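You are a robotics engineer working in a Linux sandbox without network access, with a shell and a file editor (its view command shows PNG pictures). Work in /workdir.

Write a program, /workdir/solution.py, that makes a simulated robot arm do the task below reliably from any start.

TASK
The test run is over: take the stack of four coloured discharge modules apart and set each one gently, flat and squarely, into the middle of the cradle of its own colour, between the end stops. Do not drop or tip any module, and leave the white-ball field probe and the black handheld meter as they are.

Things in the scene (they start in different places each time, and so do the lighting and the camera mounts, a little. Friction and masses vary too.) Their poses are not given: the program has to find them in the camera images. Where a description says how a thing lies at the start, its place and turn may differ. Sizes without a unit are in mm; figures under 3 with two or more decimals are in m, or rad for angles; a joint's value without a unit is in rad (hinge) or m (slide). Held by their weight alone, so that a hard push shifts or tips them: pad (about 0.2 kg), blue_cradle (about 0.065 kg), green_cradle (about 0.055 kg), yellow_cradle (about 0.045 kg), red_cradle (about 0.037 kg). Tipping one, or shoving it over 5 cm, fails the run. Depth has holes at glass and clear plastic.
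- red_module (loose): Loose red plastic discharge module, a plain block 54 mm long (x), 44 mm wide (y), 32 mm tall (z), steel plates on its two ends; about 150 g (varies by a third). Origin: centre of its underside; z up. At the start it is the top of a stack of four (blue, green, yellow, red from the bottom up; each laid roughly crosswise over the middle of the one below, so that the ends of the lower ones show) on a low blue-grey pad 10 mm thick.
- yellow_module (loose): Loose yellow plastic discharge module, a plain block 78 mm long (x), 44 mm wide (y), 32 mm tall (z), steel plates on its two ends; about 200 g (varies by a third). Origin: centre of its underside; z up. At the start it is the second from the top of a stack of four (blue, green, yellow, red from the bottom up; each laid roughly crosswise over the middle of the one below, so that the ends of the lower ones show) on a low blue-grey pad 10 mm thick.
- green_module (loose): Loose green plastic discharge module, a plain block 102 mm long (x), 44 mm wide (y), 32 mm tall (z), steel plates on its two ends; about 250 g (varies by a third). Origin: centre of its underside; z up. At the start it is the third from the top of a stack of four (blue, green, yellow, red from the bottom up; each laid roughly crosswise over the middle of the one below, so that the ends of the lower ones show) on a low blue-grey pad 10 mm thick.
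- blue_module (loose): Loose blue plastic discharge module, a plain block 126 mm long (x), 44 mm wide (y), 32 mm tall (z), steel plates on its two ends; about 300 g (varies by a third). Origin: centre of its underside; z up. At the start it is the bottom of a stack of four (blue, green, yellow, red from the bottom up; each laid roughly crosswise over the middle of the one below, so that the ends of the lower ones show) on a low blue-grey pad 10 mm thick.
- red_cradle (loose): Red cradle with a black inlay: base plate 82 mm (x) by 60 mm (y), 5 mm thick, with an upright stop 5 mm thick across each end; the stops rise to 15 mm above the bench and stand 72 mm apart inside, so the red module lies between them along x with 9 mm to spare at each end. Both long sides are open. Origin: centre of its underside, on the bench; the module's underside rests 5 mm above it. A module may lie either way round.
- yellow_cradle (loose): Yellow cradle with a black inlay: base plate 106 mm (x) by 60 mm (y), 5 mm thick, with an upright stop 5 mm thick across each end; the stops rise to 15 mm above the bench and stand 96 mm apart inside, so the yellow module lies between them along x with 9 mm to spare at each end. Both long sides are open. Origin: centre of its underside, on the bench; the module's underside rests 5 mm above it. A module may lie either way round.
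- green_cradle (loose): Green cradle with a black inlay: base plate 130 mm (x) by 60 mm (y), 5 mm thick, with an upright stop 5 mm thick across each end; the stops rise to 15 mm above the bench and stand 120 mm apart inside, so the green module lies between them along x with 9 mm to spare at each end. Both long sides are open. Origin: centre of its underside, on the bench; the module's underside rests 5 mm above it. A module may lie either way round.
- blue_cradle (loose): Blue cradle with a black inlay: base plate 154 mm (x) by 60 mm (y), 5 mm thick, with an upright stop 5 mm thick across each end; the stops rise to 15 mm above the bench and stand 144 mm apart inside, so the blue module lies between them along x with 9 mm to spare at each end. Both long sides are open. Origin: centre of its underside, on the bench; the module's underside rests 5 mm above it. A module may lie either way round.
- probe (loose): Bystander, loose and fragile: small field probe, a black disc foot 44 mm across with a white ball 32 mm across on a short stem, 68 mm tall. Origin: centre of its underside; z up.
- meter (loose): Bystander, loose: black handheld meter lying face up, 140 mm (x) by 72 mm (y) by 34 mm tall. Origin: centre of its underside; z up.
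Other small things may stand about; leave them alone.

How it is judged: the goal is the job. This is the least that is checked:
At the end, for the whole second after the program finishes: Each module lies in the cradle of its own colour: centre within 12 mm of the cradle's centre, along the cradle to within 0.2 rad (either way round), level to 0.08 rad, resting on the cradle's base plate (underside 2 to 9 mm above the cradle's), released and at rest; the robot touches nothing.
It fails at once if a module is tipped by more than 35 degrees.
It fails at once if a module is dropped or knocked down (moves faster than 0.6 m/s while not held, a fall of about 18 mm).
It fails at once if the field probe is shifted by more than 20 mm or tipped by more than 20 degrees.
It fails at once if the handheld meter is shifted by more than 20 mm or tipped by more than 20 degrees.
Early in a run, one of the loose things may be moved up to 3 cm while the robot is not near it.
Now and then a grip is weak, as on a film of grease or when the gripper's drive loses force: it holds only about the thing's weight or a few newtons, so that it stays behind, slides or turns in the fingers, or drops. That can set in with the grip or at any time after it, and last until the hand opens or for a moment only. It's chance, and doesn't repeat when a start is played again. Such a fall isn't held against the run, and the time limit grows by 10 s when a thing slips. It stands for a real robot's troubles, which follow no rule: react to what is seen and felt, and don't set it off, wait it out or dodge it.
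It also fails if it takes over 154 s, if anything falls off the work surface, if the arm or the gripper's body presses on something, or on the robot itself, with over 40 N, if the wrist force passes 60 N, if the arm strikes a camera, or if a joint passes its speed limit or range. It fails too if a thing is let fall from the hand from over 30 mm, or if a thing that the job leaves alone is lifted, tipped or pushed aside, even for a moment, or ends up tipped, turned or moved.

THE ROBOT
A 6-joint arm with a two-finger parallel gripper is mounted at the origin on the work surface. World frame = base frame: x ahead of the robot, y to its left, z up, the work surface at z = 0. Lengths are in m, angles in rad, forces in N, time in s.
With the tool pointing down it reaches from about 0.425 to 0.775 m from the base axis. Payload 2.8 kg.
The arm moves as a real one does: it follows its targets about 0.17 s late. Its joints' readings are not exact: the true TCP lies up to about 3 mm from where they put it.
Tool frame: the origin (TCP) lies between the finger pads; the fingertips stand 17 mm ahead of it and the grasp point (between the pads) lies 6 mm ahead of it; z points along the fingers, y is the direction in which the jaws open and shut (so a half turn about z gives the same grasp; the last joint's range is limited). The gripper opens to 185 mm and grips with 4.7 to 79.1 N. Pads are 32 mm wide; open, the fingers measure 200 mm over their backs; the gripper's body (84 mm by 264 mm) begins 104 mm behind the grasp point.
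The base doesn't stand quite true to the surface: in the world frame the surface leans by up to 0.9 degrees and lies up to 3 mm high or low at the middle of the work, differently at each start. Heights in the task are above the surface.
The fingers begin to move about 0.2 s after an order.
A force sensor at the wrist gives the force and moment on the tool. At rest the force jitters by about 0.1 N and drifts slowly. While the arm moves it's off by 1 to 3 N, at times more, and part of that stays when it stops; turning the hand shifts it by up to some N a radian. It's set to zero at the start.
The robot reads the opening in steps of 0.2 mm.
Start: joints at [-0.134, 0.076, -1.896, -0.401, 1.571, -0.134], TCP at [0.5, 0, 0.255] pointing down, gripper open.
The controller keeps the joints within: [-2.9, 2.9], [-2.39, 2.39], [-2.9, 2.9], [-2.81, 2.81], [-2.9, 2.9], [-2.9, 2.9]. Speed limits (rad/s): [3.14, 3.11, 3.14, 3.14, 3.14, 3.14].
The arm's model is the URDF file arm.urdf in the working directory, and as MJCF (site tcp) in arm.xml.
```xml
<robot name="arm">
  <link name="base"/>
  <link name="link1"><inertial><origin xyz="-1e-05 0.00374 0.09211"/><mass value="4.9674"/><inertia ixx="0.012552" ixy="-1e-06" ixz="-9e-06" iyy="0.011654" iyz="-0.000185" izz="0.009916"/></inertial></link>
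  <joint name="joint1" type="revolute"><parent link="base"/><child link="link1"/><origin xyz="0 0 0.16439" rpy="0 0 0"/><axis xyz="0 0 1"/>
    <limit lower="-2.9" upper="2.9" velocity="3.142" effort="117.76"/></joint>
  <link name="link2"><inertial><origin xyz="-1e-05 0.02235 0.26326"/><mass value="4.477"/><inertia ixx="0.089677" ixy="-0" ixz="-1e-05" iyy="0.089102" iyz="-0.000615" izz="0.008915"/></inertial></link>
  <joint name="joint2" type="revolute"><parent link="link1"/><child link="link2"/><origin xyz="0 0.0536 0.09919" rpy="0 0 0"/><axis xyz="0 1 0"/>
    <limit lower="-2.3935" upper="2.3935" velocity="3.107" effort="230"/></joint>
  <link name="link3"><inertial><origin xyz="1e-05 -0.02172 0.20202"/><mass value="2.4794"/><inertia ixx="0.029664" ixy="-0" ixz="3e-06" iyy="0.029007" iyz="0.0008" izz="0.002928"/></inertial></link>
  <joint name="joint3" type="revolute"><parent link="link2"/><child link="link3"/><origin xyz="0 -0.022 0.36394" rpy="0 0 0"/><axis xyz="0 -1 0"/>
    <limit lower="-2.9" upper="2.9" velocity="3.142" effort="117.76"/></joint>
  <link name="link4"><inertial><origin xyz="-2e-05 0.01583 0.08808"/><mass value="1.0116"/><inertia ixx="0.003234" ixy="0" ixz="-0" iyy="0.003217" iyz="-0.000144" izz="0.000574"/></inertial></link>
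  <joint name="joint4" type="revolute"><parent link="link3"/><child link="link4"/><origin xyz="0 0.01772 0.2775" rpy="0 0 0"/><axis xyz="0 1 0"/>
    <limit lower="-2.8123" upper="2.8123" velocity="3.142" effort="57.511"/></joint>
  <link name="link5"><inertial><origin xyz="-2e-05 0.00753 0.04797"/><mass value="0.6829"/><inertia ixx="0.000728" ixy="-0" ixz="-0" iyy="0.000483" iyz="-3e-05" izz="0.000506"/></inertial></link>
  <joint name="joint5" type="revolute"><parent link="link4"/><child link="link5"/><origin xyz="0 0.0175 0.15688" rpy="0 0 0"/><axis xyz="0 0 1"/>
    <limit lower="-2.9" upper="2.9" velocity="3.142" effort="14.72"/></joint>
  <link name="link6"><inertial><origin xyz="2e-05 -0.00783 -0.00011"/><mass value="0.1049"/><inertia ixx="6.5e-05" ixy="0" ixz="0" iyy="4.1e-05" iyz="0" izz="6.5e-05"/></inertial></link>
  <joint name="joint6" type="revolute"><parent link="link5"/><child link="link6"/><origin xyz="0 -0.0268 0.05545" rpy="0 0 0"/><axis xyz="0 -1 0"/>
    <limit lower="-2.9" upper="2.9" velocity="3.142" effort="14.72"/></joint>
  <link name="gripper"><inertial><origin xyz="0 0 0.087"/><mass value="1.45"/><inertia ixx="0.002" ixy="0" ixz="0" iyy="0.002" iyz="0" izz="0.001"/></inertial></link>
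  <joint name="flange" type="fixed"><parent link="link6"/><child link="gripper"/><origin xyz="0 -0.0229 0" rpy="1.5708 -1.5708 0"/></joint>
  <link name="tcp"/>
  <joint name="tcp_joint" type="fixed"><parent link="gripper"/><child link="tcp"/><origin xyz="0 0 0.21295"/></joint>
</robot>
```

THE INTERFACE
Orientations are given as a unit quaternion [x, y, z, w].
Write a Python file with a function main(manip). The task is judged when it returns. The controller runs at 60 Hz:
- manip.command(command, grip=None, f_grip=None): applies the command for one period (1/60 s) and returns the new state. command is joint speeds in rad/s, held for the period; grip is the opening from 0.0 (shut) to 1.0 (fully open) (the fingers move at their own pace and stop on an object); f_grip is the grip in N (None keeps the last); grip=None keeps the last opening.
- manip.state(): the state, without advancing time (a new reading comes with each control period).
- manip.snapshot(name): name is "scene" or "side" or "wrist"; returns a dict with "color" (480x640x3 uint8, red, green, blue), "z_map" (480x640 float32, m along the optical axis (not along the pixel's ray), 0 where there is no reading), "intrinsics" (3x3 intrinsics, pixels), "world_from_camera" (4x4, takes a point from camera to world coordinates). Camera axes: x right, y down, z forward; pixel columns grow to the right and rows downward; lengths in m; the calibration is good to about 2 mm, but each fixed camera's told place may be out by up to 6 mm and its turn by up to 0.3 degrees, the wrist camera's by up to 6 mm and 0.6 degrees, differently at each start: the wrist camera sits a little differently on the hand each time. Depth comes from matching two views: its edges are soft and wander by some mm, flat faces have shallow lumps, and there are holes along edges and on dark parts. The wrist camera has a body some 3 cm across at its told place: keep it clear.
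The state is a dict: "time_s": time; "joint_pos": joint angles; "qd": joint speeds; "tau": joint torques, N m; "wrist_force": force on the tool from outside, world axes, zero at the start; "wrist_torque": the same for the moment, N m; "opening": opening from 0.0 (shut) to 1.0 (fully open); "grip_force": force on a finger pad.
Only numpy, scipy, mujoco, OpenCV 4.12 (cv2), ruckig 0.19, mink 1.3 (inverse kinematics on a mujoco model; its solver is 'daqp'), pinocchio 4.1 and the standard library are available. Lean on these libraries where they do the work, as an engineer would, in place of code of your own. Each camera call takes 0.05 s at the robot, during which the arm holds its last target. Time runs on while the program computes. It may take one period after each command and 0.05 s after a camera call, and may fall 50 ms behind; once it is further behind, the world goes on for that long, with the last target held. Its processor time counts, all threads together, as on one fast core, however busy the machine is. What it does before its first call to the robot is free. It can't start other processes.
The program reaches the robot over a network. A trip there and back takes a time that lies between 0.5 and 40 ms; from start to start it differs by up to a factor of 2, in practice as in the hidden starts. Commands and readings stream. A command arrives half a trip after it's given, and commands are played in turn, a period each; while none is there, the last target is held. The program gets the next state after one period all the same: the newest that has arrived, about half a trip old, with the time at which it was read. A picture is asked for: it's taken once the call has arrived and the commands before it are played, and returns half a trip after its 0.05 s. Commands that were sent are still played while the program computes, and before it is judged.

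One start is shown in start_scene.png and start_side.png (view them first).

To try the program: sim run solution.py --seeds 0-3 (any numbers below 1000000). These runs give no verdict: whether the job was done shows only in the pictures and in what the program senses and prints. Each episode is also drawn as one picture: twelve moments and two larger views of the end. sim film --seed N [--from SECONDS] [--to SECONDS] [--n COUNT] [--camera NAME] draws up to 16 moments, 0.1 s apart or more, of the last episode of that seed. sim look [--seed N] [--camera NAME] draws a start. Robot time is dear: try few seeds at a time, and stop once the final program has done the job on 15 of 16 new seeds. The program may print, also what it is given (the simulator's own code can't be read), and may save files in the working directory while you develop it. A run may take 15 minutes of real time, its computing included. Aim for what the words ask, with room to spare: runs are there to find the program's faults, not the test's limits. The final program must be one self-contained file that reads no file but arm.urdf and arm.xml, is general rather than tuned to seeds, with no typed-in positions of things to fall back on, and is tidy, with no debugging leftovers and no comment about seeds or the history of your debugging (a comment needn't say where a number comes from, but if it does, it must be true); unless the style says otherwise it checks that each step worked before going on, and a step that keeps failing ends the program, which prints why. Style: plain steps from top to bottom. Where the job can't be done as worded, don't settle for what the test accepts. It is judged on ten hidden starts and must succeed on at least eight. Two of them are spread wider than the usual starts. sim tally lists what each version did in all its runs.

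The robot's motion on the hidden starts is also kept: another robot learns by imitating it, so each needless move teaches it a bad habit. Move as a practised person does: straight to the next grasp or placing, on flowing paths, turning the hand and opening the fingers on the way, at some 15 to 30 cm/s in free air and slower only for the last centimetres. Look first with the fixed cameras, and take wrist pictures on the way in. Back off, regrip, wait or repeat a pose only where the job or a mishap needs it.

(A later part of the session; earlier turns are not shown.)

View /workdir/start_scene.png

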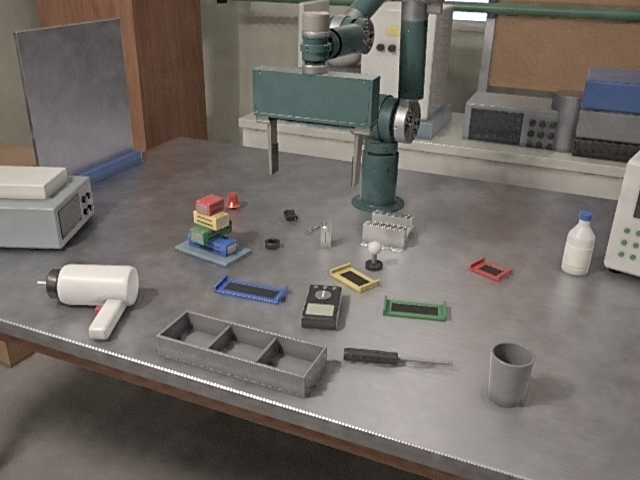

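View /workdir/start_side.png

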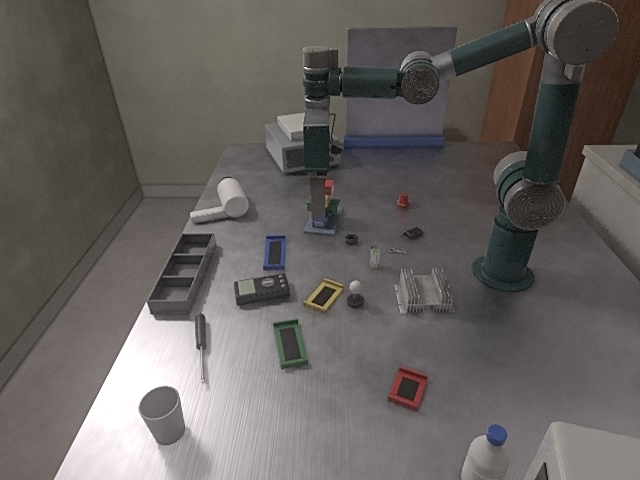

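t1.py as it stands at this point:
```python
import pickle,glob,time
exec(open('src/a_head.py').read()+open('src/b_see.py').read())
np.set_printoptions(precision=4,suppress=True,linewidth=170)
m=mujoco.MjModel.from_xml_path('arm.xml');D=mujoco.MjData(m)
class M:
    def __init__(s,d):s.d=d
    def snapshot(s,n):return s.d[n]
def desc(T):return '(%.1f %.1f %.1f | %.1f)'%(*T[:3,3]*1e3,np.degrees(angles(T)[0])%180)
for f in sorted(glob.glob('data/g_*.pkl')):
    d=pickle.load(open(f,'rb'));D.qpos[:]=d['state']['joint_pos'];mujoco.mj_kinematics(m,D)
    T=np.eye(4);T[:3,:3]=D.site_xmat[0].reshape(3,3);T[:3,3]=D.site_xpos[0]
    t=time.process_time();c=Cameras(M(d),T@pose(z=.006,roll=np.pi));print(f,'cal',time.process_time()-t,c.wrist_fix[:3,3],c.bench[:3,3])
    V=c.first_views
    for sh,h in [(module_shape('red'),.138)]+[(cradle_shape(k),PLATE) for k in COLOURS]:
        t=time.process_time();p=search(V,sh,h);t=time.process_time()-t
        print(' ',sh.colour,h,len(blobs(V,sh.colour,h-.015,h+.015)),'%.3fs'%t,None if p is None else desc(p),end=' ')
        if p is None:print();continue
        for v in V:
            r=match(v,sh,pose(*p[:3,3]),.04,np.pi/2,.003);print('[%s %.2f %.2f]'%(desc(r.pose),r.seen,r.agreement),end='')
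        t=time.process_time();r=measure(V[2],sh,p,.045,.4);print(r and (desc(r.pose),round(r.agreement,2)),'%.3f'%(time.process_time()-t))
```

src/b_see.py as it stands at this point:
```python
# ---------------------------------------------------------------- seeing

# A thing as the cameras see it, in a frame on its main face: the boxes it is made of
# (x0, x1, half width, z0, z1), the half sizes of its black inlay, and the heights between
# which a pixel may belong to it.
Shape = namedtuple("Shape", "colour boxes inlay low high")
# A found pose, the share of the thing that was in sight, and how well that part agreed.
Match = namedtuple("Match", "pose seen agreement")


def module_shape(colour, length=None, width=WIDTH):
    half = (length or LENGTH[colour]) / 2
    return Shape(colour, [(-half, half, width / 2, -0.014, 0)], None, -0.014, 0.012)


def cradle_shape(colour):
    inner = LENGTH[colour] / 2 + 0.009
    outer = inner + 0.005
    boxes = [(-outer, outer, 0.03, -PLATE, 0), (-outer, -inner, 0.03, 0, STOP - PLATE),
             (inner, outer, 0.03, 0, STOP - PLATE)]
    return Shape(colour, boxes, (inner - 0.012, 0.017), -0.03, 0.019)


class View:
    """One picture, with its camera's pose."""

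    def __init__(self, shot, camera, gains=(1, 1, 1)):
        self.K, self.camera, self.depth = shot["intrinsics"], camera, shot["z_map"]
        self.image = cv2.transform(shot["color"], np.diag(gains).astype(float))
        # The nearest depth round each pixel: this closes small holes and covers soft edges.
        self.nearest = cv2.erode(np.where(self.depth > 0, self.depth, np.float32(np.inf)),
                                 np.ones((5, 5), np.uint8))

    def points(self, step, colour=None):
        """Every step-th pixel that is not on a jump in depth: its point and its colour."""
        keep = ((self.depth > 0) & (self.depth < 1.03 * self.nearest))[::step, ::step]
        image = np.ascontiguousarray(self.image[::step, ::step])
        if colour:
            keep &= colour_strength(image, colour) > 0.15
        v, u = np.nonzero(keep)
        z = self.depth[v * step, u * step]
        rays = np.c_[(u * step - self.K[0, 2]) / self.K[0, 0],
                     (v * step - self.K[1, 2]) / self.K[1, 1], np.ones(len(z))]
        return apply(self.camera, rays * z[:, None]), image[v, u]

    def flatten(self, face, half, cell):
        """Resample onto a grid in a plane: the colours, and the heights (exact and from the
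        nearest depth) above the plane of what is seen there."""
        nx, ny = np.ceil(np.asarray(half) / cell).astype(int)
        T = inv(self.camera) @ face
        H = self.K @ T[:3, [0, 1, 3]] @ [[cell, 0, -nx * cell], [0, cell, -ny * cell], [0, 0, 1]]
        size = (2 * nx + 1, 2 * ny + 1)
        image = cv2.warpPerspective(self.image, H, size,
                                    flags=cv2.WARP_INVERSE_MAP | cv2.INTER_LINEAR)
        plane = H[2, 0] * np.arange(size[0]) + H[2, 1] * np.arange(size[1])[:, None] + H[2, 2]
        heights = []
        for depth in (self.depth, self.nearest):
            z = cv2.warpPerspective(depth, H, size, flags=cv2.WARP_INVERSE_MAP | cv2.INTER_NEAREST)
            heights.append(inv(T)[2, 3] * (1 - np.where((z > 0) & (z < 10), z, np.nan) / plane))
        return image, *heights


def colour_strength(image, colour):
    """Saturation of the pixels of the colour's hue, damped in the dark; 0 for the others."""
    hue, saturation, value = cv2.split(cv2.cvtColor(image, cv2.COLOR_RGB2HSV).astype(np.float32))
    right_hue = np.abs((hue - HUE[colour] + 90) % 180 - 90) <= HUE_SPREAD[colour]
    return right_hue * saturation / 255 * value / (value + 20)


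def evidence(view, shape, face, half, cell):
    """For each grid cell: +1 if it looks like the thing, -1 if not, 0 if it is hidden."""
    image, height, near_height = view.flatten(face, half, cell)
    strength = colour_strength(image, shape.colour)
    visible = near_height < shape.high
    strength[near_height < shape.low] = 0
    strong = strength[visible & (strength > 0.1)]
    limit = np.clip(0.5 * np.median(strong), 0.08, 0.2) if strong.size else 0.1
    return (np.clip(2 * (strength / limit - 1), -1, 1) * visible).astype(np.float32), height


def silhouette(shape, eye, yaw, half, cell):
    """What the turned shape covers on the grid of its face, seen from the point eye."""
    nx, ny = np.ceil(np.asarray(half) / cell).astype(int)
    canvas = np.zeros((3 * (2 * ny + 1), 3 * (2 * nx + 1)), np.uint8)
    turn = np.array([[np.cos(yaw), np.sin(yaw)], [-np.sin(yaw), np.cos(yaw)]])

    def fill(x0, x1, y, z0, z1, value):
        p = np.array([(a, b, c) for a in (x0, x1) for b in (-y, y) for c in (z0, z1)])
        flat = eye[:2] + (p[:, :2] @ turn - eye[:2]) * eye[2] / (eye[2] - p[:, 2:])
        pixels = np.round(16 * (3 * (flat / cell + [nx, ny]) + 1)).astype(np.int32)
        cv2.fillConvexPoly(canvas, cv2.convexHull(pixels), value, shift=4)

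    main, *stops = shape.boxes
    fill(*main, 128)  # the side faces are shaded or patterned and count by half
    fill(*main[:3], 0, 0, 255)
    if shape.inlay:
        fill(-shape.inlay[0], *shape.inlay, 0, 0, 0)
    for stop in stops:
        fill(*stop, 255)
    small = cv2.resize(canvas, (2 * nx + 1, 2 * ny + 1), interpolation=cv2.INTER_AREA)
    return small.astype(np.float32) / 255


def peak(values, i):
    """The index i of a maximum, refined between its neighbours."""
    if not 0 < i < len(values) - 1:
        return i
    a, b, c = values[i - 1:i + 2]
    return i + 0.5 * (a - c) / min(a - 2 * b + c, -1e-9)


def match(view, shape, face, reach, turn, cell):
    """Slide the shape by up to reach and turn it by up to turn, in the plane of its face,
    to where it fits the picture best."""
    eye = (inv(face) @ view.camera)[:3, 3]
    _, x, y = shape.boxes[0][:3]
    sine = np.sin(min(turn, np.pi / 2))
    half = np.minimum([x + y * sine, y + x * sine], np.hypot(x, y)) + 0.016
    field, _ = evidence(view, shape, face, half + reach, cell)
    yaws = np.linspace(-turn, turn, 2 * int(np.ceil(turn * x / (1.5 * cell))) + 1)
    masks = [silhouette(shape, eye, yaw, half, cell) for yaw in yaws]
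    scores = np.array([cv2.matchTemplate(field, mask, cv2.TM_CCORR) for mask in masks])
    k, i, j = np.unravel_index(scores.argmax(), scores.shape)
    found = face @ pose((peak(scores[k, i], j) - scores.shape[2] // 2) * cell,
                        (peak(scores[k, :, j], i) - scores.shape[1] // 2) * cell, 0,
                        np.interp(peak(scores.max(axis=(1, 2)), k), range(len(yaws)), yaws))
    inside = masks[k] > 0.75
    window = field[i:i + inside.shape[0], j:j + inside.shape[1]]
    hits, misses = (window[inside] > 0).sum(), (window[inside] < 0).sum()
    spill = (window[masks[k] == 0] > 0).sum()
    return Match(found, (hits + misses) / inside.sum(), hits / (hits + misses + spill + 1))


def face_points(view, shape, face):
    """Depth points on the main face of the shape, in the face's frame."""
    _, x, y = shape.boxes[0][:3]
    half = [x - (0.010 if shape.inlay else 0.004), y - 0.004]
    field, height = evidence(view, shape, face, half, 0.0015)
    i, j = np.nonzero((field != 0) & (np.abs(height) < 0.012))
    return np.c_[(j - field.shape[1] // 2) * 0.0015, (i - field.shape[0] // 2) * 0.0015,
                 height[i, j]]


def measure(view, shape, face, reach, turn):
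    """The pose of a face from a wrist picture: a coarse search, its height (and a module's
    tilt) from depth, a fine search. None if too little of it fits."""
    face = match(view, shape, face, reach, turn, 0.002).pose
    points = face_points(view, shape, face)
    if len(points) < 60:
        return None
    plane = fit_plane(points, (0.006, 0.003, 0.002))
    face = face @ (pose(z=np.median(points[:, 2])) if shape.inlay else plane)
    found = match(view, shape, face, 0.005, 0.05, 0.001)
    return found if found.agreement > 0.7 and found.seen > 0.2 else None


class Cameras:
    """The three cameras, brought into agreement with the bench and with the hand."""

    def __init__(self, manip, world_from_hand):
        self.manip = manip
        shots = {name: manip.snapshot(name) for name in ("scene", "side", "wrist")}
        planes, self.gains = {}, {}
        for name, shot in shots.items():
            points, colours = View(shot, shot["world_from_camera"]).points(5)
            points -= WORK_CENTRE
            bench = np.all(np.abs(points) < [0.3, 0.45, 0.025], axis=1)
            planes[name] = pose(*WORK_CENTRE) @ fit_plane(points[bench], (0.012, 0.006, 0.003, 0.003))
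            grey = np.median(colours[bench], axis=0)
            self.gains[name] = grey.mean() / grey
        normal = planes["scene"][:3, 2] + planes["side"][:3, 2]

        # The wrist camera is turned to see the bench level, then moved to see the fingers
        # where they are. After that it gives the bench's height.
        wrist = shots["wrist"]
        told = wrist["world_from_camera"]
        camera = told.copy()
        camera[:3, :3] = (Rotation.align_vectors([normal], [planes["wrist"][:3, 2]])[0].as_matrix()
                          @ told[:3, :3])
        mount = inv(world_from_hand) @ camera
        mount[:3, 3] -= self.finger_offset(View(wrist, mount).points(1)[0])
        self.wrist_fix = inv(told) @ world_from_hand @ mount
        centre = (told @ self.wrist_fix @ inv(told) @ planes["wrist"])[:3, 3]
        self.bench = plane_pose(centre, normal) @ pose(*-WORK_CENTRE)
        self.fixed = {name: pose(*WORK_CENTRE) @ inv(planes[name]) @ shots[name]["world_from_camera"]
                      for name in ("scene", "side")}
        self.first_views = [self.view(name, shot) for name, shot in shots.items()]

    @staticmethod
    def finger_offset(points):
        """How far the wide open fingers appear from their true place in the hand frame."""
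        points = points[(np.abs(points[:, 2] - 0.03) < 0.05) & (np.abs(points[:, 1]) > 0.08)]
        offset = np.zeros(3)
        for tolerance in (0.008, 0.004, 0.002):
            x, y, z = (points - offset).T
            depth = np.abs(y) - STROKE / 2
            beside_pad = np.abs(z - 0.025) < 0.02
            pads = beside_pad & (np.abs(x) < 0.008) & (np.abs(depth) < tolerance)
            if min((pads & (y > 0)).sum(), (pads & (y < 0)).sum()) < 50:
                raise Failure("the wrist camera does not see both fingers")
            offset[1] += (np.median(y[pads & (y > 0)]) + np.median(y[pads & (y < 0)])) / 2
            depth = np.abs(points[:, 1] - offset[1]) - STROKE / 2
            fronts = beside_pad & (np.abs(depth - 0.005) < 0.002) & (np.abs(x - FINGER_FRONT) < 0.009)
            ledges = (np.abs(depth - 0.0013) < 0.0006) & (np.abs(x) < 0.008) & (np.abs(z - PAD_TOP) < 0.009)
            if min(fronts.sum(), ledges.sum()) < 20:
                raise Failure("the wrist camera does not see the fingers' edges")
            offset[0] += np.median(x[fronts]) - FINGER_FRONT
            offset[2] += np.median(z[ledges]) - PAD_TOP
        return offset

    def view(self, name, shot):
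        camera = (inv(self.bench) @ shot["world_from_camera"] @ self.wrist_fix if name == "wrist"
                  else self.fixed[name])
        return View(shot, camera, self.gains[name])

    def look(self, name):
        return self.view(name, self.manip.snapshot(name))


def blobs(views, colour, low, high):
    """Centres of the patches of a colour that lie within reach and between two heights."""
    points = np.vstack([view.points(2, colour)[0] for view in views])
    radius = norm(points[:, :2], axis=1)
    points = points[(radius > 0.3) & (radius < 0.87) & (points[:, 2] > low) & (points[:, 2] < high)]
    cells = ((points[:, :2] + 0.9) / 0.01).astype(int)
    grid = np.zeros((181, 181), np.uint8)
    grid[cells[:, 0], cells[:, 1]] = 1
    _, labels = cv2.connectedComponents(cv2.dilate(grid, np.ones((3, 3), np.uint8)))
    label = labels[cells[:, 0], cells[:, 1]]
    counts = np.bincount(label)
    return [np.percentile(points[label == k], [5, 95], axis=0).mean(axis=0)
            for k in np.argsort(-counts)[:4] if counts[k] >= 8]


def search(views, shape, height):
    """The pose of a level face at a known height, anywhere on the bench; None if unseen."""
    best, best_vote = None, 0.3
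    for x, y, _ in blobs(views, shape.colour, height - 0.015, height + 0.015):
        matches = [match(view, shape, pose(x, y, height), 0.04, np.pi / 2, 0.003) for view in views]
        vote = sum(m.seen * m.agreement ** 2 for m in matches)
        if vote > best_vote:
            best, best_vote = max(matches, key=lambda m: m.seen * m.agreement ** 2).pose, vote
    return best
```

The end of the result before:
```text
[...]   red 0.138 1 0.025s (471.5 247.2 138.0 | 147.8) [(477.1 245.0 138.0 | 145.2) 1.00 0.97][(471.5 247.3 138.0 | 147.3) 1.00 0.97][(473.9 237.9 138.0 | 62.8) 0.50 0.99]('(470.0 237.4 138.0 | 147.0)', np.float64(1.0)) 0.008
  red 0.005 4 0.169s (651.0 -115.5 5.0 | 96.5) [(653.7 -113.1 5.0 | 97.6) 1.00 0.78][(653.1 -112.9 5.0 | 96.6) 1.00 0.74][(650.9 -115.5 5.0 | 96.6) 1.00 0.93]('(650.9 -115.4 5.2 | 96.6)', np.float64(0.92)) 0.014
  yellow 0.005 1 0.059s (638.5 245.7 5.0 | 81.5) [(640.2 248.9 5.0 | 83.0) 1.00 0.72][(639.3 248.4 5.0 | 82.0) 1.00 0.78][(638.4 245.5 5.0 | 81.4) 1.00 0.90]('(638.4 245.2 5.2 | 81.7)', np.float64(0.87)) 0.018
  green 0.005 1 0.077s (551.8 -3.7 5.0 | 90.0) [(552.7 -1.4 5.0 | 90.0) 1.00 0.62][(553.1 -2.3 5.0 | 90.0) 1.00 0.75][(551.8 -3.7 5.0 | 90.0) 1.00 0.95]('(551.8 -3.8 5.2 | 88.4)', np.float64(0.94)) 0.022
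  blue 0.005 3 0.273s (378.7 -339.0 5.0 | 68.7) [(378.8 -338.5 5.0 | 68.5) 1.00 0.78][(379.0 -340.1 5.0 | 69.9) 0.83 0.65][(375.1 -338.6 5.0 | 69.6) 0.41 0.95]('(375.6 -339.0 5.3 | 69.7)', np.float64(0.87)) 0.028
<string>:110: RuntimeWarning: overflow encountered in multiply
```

```bash
cd /workdir; python - <<'E'
s=open('src/b_see.py').read()
s=s.replace("value / (value + 20)","value / (value + 60)").replace("colour_strength(image, colour) > 0.15","colour_strength(image, colour) > 0.11")
s=s.replace("(strength > 0.1)]","(strength > 0.08)]").replace("0.08, 0.2) if strong.size else 0.1","0.06, 0.18) if strong.size else 0.08")
s=s.replace("np.float32(np.inf)","np.float32(99)").replace("0.04, np.pi / 2, 0.003) for","0.04, np.pi / 2, 0.004) for")
s+='''def survey_stack(views):
    """The top faces of the four stacked modules."""
    tops = {colour: PAD + HEIGHT * (4 - k) for k, colour in enumerate(COLOURS)}
    red = search(views, module_shape("red"), tops["red"])
    if red is None:
        raise Failure("the stack is not in sight")
    x, y = red[:2, 3]
    faces, yaw = {}, 0.0
    for colour in reversed(COLOURS):  # the long lower modules tell which way the upper ones lie
        guess = pose(x, y, tops[colour], yaw)
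        turn = np.pi / 2 if colour == "blue" else 0.6
        best = max((match(view, module_shape(colour), guess, 0.02, turn, 0.003) for view in views),
                   key=lambda m: m.seen * m.agreement ** 2)
        faces[colour] = best.pose if best.agreement > 0.4 else guess
        yaw = angles(faces[colour])[0] + np.pi / 2
    return faces


def module_near(view, colour, around, radius):
    """The top face of a module whose height and tilt are not known, or None."""
    points = view.points(3, colour)[0]
    points = apply(inv(around), points[points[:, 2] > STOP + 0.006])
    points = points[(norm(points[:, :2], axis=1) < radius) & (np.abs(points[:, 2]) < 0.06)]
    if len(points) < 40:
        return None
    triples = points[np.random.default_rng(0).integers(len(points), size=(80, 3))]
    normals = np.cross(triples[:, 1] - triples[:, 0], triples[:, 2] - triples[:, 0])
    normals *= np.sign(normals[:, 2:]) / (norm(normals, axis=1, keepdims=True) + 1e-12)
    on_plane = np.abs(np.einsum("kj,knj->kn", normals, points - triples[:, :1])) < 0.002
    k = np.argmax(on_plane.sum(axis=1) * (normals[:, 2] > 0.7))
    if normals[k, 2] <= 0.7:
        return None
    return around @ plane_pose(points[on_plane[k]].mean(axis=0), normals[k])


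'''
open('src/b_see.py','w').write(s)
E
cat > src/c_move.py <<'E'
# ---------------------------------------------------------------- moving

SPEED, RISE_SPEED, TURN_SPEED = 0.28, 0.22, 1.7  # m/s, m/s, rad/s
JOINT_SPEED = 2.6  # rad/s
HAND_FROM_TCP = pose(z=0.006, roll=np.pi)


class Axes:
    """Coordinates that run to their goal together, jerk-limited. The goal may change under way."""

    def __init__(self, position, acceleration):
        self.generator = ruckig.Ruckig(len(position), DT)
        self.now, self.next = ruckig.InputParameter(len(position)), ruckig.OutputParameter(len(position))
        self.now.current_position = list(position)
        self.now.max_acceleration = acceleration
        self.now.max_jerk = [8 * a for a in acceleration]
        self.now.synchronization = ruckig.Synchronization.Phase
        self.aim(position, acceleration)

    @property
    def position(self):
        return np.array(self.now.current_position)

    def aim(self, goal, speed):
        self.goal, self.arrived = np.array(goal), False
        self.now.target_position, self.now.max_velocity = list(goal), list(speed)

    def halt(self, position):
        self.now.current_position = list(position)
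        self.now.current_velocity = self.now.current_acceleration = [0.0] * len(position)
        self.aim(position, self.now.max_velocity)

    def step(self):
        self.arrived = self.generator.update(self.now, self.next) == ruckig.Result.Finished
        self.next.pass_to_input(self.now)


class Arm:
    """Moves the hand. Its height and its sweep (radius, bearing, yaw, pitch, roll) have
    separate goals, so that rising, crossing and sinking blend into one path."""

    def __init__(self, manip):
        self.manip, self.state = manip, manip.state()
        model = mujoco.MjModel.from_xml_path(
            os.path.join(os.path.dirname(os.path.abspath(__file__)), "arm.xml"))
        self.target, self.reading = mink.Configuration(model), mink.Configuration(model)
        self.target.update(self.state["joint_pos"])
        self.task = mink.FrameTask("tcp", "site", position_cost=1.0, orientation_cost=0.3)
        self.limits = [mink.ConfigurationLimit(model, min_distance_from_limits=0.05)]
        self.forces = deque([self.state["wrist_force"]], maxlen=40)
        self.grip = self.grip_force = None
        self.stand_on(np.eye(4))

    def stand_on(self, bench):
        """Work in the given bench frame from now on."""
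        self.bench = bench
        hand = self.hand()
        self.height = Axes([hand[2, 3]], [0.9])
        self.sweep = Axes(self.polar(hand), [0.8, 1.5, 5.0, 3.0, 3.0])

    @staticmethod
    def polar(hand):
        return np.r_[np.hypot(*hand[:2, 3]), np.arctan2(hand[1, 3], hand[0, 3]), angles(hand)]

    def hand(self):
        """Where the joint readings put the hand."""
        self.reading.update(self.state["joint_pos"])
        tcp = self.reading.get_transform_frame_to_world("tcp", "site").as_matrix()
        return inv(self.bench) @ tcp @ HAND_FROM_TCP

    @property
    def z(self):
        return self.height.position[0]

    @property
    def gap(self):
        return self.state["opening"] * STROKE

    def fingers(self, gap, force=None):
        self.grip, self.grip_force = gap / STROKE, force

    def sweep_goal(self, hand):
        """The sweep of a hand pose, its yaw wound so that the last joint is nearest its middle."""
        goal = self.polar(hand)
        goal[2] = goal[1] + (goal[2] - goal[1] + np.pi) % (2 * np.pi) - np.pi
        return goal

    def sweep_to(self, hand):
        goal = self.sweep_goal(hand)
        radius = (goal[0] + self.sweep.position[0]) / 2
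        self.sweep.aim(goal, [0.85 * SPEED, 0.95 * SPEED / radius, TURN_SPEED, 0.8, 0.8])

    def height_to(self, z, speed=RISE_SPEED):
        self.height.aim([z], [speed])

    def route(self, hand):
        """Points (x, y) along the sweep from here to a hand pose."""
        radius, bearing = np.linspace(self.sweep.position[:2], self.polar(hand)[:2], 24).T
        return radius[:, None] * np.c_[np.cos(bearing), np.sin(bearing)]

    def left_to(self, hand):
        """How much sweep is left to a hand pose; a turn counts by what it moves a module's end."""
        left = self.sweep_goal(hand) - self.sweep.position
        return norm(left * [1, self.sweep.position[0], 0.06, 0.06, 0.06])

    def tick(self):
        """Advance by one control period."""
        self.height.step()
        self.sweep.step()
        radius, bearing, *turns = self.sweep.position
        hand = pose(radius * np.cos(bearing), radius * np.sin(bearing), self.z, *turns)
        self.task.set_target(mink.SE3.from_matrix(self.bench @ hand @ inv(HAND_FROM_TCP)))
        speeds = mink.solve_ik(self.target, [self.task], DT, "daqp", 1e-8, limits=self.limits)
        speeds /= max(1.0, np.abs(speeds).max() / JOINT_SPEED)
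        self.target.integrate_inplace(speeds, DT)
        self.state = self.manip.command(speeds, self.grip, self.grip_force)
        self.forces.append(self.state["wrist_force"])

    def wait(self, seconds):
        for _ in range(round(seconds / DT)):
            self.tick()

    def force(self, periods=3):
        return np.mean(list(self.forces)[-periods:], axis=0)


E
cat > src/d_task.py <<'E'
GRASP = pose(z=-0.014)
def either(arm, face, offset):
    opts=[face @ pose(yaw=a) for a in (0,np.pi)]
    def cost(f):
        g=arm.sweep_goal(f@offset); w=abs(g[2]-g[1]+0.13)
        return abs(g[2]-arm.sweep.position[2])+10*max(0,w-2.3)
    return min(opts,key=cost)
def go(arm,hand,z):
    arm.height_to(z);arm.sweep_to(hand)
def main(manip):
    arm = Arm(manip)
    cams = Cameras(manip, arm.hand())
    arm.stand_on(cams.bench)
    mods = survey_stack(cams.first_views)
    cr = {c: search(cams.first_views, cradle_shape(c), PLATE) for c in COLOURS}
    arm.tick(); print('t',arm.state['time_s'])
    for c in COLOURS:
        print(c,'prior',desc(mods[c]))
        f=either(arm,mods[c],GRASP)
        arm.fingers(.072,25)
        go(arm,f@GRASP,max(f[2,3]+.055,.13))
        def see(sh,f,tag):
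            v=cams.look('wrist');r=measure(v,sh,f,.05,.4);print('  ',tag,r and (desc(r.pose),round(r.seen,2),round(r.agreement,2)))
            return (r.pose if r else f),v
        for lim in (.08,.02):
            while arm.left_to(f)>lim:arm.tick()
            g,_=see(module_shape(c),f,lim)
        arm.wait(1);f,_=see(module_shape(c),f,'still')
        f=pose(*f[:3,3],angles(f)[0])
        go(arm,f,(f@GRASP)[2,3]);arm.wait(1.2)
        print('   err',desc(inv(f@GRASP)@arm.hand()))
        arm.fingers(0,25);arm.wait(1.2);print('   gap',arm.gap,arm.state['grip_force'])
        arm.height_to(max(arm.z+.035,.125));arm.wait(.9)
        f=either(arm,cr[c],GRASP);print('  cradle prior',desc(f))
        arm.sweep_to(f)
        for lim in (.12,.06,.02):
            while arm.left_to(f)>lim:arm.tick()
            g,_=see(cradle_shape(c),f,lim)
        arm.sweep_to(g);arm.height_to(.085);arm.wait(1.2)
        f,v=see(cradle_shape(c),g,'still')
        h=arm.hand();r=measure(v,module_shape(c),h@inv(GRASP),.015,.05);held=inv(h)@r.pose;print('   held',desc(held),r.seen,r.agreement)
        goal=f@pose(z=HEIGHT)@inv(held)
        go(arm,goal,goal[2,3]+.004);arm.wait(1.2)
        base=arm.force(10);arm.height_to(goal[2,3]-.004,.008)
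        while arm.force()[2]-base[2]<6 and not arm.height.arrived:arm.tick()
        print('   touch',(arm.hand()[2,3]-goal[2,3])*1e3,(arm.z-goal[2,3])*1e3,arm.force()-base)
        arm.height.halt([arm.hand()[2,3]]);arm.wait(.5)
        arm.fingers(.058);arm.wait(.8)
        arm.height_to(.09);arm.wait(1)
        m,v=see(module_shape(c),f@pose(z=HEIGHT),'placed');r=match(v,cradle_shape(c),f,.02,.1,.001);print('   rel',desc(inv(r.pose)@m),r.seen,r.agreement)
        arm.height_to(.17);arm.wait(.8)
E
cat > src/z_dev.py <<'E'

def desc(T):
    a=np.degrees(angles(T));return '(%.1f %.1f %.1f | %.1f %.1f %.1f)'%(*T[:3,3]*1e3,*a)
_main=main
class _Rec:
    def __init__(s,m):s.m=m;s.log=[];s.shots=[]
    def state(s):return s.m.state()
    def command(s,c,g=None,f=None):
        st=s.m.command(c,g,f);s.log.append((np.array(c),g,st));return st
    def snapshot(s,n):
        d=s.m.snapshot(n);s.shots.append((n,len(s.log),d));return d
def main(manip):
    import pickle,time
    np.set_printoptions(precision=4,suppress=True,linewidth=170)
    r=_Rec(manip);s0=manip.state()
    try:_main(r)
    finally:
        name='/workdir/data/r_%d.pkl'%(time.time()*1000%1e9);print(name)
        pickle.dump((s0,r.log,r.shots),open(name,'wb'))
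E
cat > mk.sh <<'E'
cd /workdir; cat src/a_head.py src/b_see.py src/c_move.py src/d_task.py > solution.py; cat solution.py src/z_dev.py > dev.py
E
sh mk.sh; python t1.py | cut -c1-250 | grep -A1 -E 'yellow' | head -12; time sim run dev.py --seeds 1
```

```text
  yellow 0.005 3 0.106s (671.0 102.5 5.0 | 97.7) [(673.2 114.3 5.0 | 95.8) 1.00 0.62][(682.1 119.6 5.0 | 98.3) 1.00 0.63][(671.0 102.6 5.0 | 97.9) 1.00 0.91]('(670.8 102.5 5.2 | 97.7)', np.float64(0.91)) 0.019
  green 0.005 1 0.052s (383.8 -300.0 5.0 | 68.2) [(373.4 -308.0 5.0 | 66.3) 1.00 0.69][(383.7 -301.7 5.0 | 68.5) 1.00 0.70][(362.9 -315.4 5.0 | 67.1) 0.52 0.99]('(363.2 -315.4 5.2 | 67.4)', np.float64(0.99)) 0.023
--
  yellow 0.005 4 0.137s (432.8 -357.4 5.0 | 118.3) [(447.3 -357.2 5.0 | 101.2) 1.00 0.35][(438.1 -351.8 5.0 | 116.4) 1.00 0.54][(432.7 -357.8 5.0 | 118.7) 0.85 0.90]('(432.6 -357.3 5.2 | 118.8)', np.float64(0.85)) 0.019
  green 0.005 1 0.051s (615.6 -326.6 5.0 | 90.0) [(618.8 -328.2 5.0 | 87.3) 0.71 0.50][(619.4 -320.5 5.0 | 90.0) 1.00 0.63][(615.6 -326.7 5.0 | 90.0) 0.63 0.99]('(615.6 -326.1 5.2 | 90.6)', np.float64(0.96)) 0.022
--
  yellow 0.005 1 0.037s (494.1 -124.4 5.0 | 69.3) [(495.6 -120.1 5.0 | 66.0) 1.00 0.59][(498.1 -119.4 5.0 | 69.7) 1.00 0.61][(494.1 -124.5 5.0 | 69.2) 1.00 0.89]('(494.2 -124.5 5.2 | 69.2)', np.float64(0.88)) 0.018
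  green 0.005 1 0.051s (317.5 379.3 5.0 | 58.8) [(313.8 381.2 5.0 | 58.0) 1.00 0.78][(317.2 379.8 5.0 | 58.9) 1.00 0.91][(310.0 344.8 5.0 | 144.8) 0.00 0.00]None 0.015
--
  yellow 0.005 4 0.135s (459.8 -410.9 5.0 | 86.3) [(475.7 -420.7 5.0 | 67.0) 1.00 0.35][(463.7 -406.7 5.0 | 86.0) 0.78 0.57][(462.7 -411.4 5.0 | 90.0) 0.37 0.88]('(461.1 -410.5 5.5 | 86.7)', np.float64(0.86)) 0.018
  green 0.005 1 0.051s (362.1 231.9 5.0 | 92.8) [(367.0 231.4 5.0 | 92.1) 1.00 0.67][(362.1 231.8 5.0 | 92.5) 1.00 0.83][(359.5 238.2 5.0 | 92.5) 0.53 0.91]('(359.9 237.6 5.3 | 92.5)', np.float64(0.93)) 0.023
--
seed 1: stopped at 52.04 s: the program stopped with an error, or used up its computing time (52.04 s, 0.73 s of it while the program computed)
  peaks (forces smoothed over 0.04 s; joint_speed as a share of its limit): {'wrist_N': 13.27, 'joint_speed': 0.51}
  printed:
    Traceback (most recent call last):
      File "/workdir/dev.py", line 547, in main
        try:_main(r)
            ~~~~~^^^
      File "/workdir/dev.py", line 521, in main
        h=arm.hand();r=measure(v,module_shape(c),h@inv(GRASP),.015,.05);held=inv(h)@r.pose;print('   held',desc(held),r.seen,r.agreement)
                                                                                    ^^^^^^
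    AttributeError: 'NoneType' object has no attribute 'pose'
    
    During handling of the above exception, another exception occurred:
    
    Traceback (most recent call last):
      File "/workdir/dev.py", line 550, in main
        pickle.dump((s0,r.log,r.shots),open(name,'wb'))
        ~~~~~~~~~~~^^^^^^^^^^^^^^^^^^^^^^^^^^^^^^^^^^^^
    OSError: [Errno 27] File too large
    t 1.0
    red prior (523.9 -37.8 138.0 | -138.4 0.0 0.0)
       0.08 ('(523.9 -37.8 138.9 | 42.7 0.0 -0.0)', np.float64(1.0), np.float64(0.99))
       0.02 ('(523.9 -38.2 138.9 | 43.0 -0.0 0.1)', np.float64(1.0), np.float64(0.99))
       still ('(524.1 -38.8 139.0 | 42.5 -0.2 0.1)', np.float64(1.0), np.float64(0.99))
       err (0.6 -0.9 1.6 | -0.0 -0.1 -0.2)
       gap 0.04404198721421606 24.996578693389893
      cradle prior (531.6 310.3 5.0 | 74.9 0.0 0.0)
       0.12 ('(520.9 295.1 5.6 | 74.6 0.0 0.0)', np.float64(1.0), np.float64(0.97))
       0.06 ('(520.7 294.5 5.5 | 74.6 0.0 0.0)', np.float64(1.0), np.float64(0.97))
       0.02 ('(520.6 294.5 5.5 | 74.4 0.0 0.0)', np.float64(0.68), np.float64(0.94))
       still ('(520.4 293.3 5.5 | 74.5 0.0 0.0)', np.float64(0.37), np.float64(1.0))
       held (0.6 -0.5 13.2 | 0.7 0.0 0.2) 0.967269595176572 0.962882096069869
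       touch 0.24621283256266724 -2.666666666666685 [-1.4322 -0.4221  6.1767]
       placed ('(521.6 292.9 37.8 | 75.8 -0.2 0.1)', np.float64(1.0), np.float64(0.9))
       rel (-1.3 -0.6 32.3 | 1.3 -0.2 0.1) 0.42360906682366795 0.9986111111111111
    yellow prior (539.4 -36.2 106.0 | 122.5 0.0 0.0)
       0.08 None
       0.02 ('(523.6 -39.6 106.9 | 131.5 -0.0 0.1)', np.float64(0.6), np.float64(0.99))
       still ('(523.7 -39.8 106.9 | 132.0 -0.1 0.0)', np.float64(1.0), np.float64(0.98))
       err (-0.9 -0.5 1.6 | -0.0 0.2 -0.1)
       gap 0.04404198721421606 24.987528026103973
      cradle prior (459.8 -410.9 5.0 | 86.3 0.0 0.0)
       0.12 None
       0.06 None
       0.02 None
       still ('(463.9 -412.8 5.7 | 87.1 0.0 0.0)', np.float64(0.36), np.float64(0.96))
       held (1.2 -0.4 10.7 | 0.3 0.5 0.0) 0.9570552147239264 0.9624776652769506
       touch 0.4123778750192708 -2.533333333333349 [-0.9315  0.8992  6.3203]
       placed ('(464.8 -415.2 37.8 | 87.0 -0.1 0.2)', np.float64(1.0), np.float64(0.93))
       rel (-2.2 -0.9 32.1 | 0.7 -0.1 0.2) 0.3911648568608095 0.9601226993865031
    green prior (537.6 -33.8 74.0 | 27.6 0.0 0.0)
       0.08 ('(524.6 -42.4 75.0 | 40.2 0.1 0.0)', np.float64(1.0), np.float64(0.98))
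       0.02 ('(523.8 -41.7 74.9 | 39.3 0.0 -0.1)', np.float64(0.79), np.float64(0.97))
       still ('(523.3 -41.4 74.8 | 39.7 -0.0 0.1)', np.float64(1.0), np.float64(0.97))
       err (0.9 -0.7 1.6 | 0.0 -0.1 -0.2)
       gap 0.04404198721421606 24.998746812343597
      cradle prior (362.1 231.9 5.0 | 92.8 0.0 0.0)
       0.12 ('(359.9 233.9 5.9 | 91.8 0.0 0.0)', np.float64(1.0), np.float64(0.81))
       0.06 ('(359.8 233.5 5.9 | 91.6 0.0 0.0)', np.float64(0.87), np.float64(0.9))
       0.02 ('(360.1 233.5 5.8 | 91.6 0.0 0.0)', np.float64(0.56), np.float64(0.96))
       still ('(360.7 233.3 5.7 | 92.0 0.0 0.0)', np.float64(0.28), np.float64(0.99))
       held (-0.4 -0.7 13.4 | 0.0 0.1 0.0) 0.8779121863799283 0.984002031488065
       touch 0.09381402622693838 -2.26666666666667 [-1.7436 -0.7346  6.0259]
       placed ('(360.1 232.7 37.8 | 92.2 -0.0 0.3)', np.float64(1.0), np.float64(0.93))
       rel (-0.9 0.1 32.1 | 0.5 -0.0 0.3) 0.3320879120879121 0.9811074918566776
    blue prior (539.0 -37.8 42.0 | -60.1 0.0 0.0)
       0.08 ('(524.3 -41.4 42.7 | 126.8 0.1 0.2)', np.float64(0.35), np.float64(0.95))
       0.02 ('(523.6 -42.4 42.6 | 125.6 -0.1 0.4)', np.float64(0.93), np.float64(0.97))
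       still ('(524.2 -43.1 42.6 | 125.7 -0.1 0.3)', np.float64(1.0), np.float64(0.96))
       err (-1.4 -1.0 2.0 | -0.0 0.2 -0.2)
       gap 0.04404198721421606 6.745043098926544
      cradle prior (581.3 -357.4 5.0 | 83.9 0.0 0.0)
       0.12 None
       0.06 ('(582.0 -357.0 5.5 | 83.5 0.0 0.0)', np.float64(0.23), np.float64(0.94))
       0.02 ('(582.3 -356.9 5.6 | 83.7 0.0 0.0)', np.float64(0.51), np.float64(0.98))
       still ('(582.7 -356.2 5.8 | 83.8 0.0 0.0)', np.float64(0.74), np.float64(1.0))
    /workdir/data/r_214326038.pkl
seed 1 drawn, picture: /workdir/pics/film_7_1.png
1 run

real	0m46.214s
user	0m0.025s
sys	0m0.000s
```

View /workdir/pics/film_7_1.png

```bash
cd /workdir; ls -la data; python - <<'E'
import pickle,numpy as np,glob,io,pickletools
# salvage the state log from the truncated pickle
f=open(glob.glob('data/r_*.pkl')[0],'rb')
u=pickle._Unpickler(f)
try:u.load()
except Exception as e:print(type(e))
st=u.metastack[0] if u.metastack else u.stack
s0,log=st[0],st[1];print(len(log),[len(x) for x in u.metastack])
pickle.dump((s0,log),open('data/log1.pk','wb'))
shots=u.metastack[1] if len(u.metastack)>1 else None
pickle.dump([s for s in shots if isinstance(s,tuple)],open('data/shots1.pk','wb'));print(len(shots))
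E
python -c "import matplotlib; print(matplotlib.__version__)"
```

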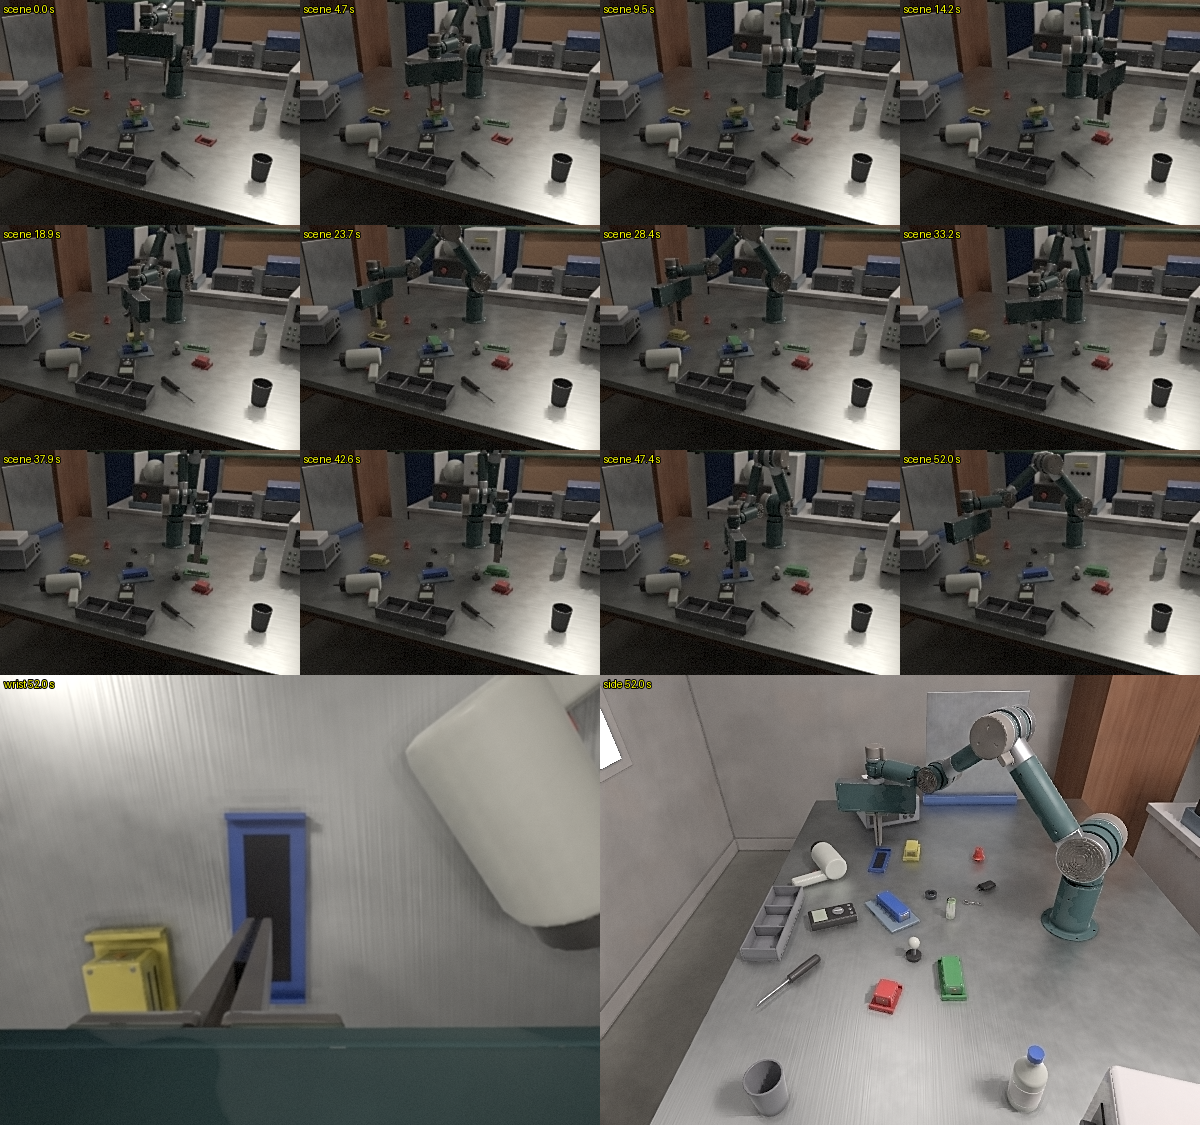

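```text
total 103368
drwxr-xr-x 2 agent agent     4096 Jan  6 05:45 .
drwxr-xr-x 5 agent agent     4096 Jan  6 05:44 ..
-rw-r--r-- 1 agent agent  6453031 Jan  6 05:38 g_1799213896174.pkl
-rw-r--r-- 1 agent agent  6453031 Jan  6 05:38 g_1799213896297.pkl
-rw-r--r-- 1 agent agent  6453031 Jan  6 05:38 g_1799213896300.pkl
-rw-r--r-- 1 agent agent  6453031 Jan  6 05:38 g_1799213896311.pkl
-rw-r--r-- 1 agent agent  6453031 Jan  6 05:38 g_1799213899435.pkl
-rw-r--r-- 1 agent agent  6453031 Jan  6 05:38 g_1799213899587.pkl
-rw-r--r-- 1 agent agent 67108864 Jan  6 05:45 r_214326038.pkl
<class 'EOFError'>
2886 [3, 33, 4]
33
Traceback (most recent call last):
  File "<string>", line 1, in <module>
    import matplotlib; print(matplotlib.__version__)
    ^^^^^^^^^^^^^^^^^
ModuleNotFoundError: No module named 'matplotlib'
```

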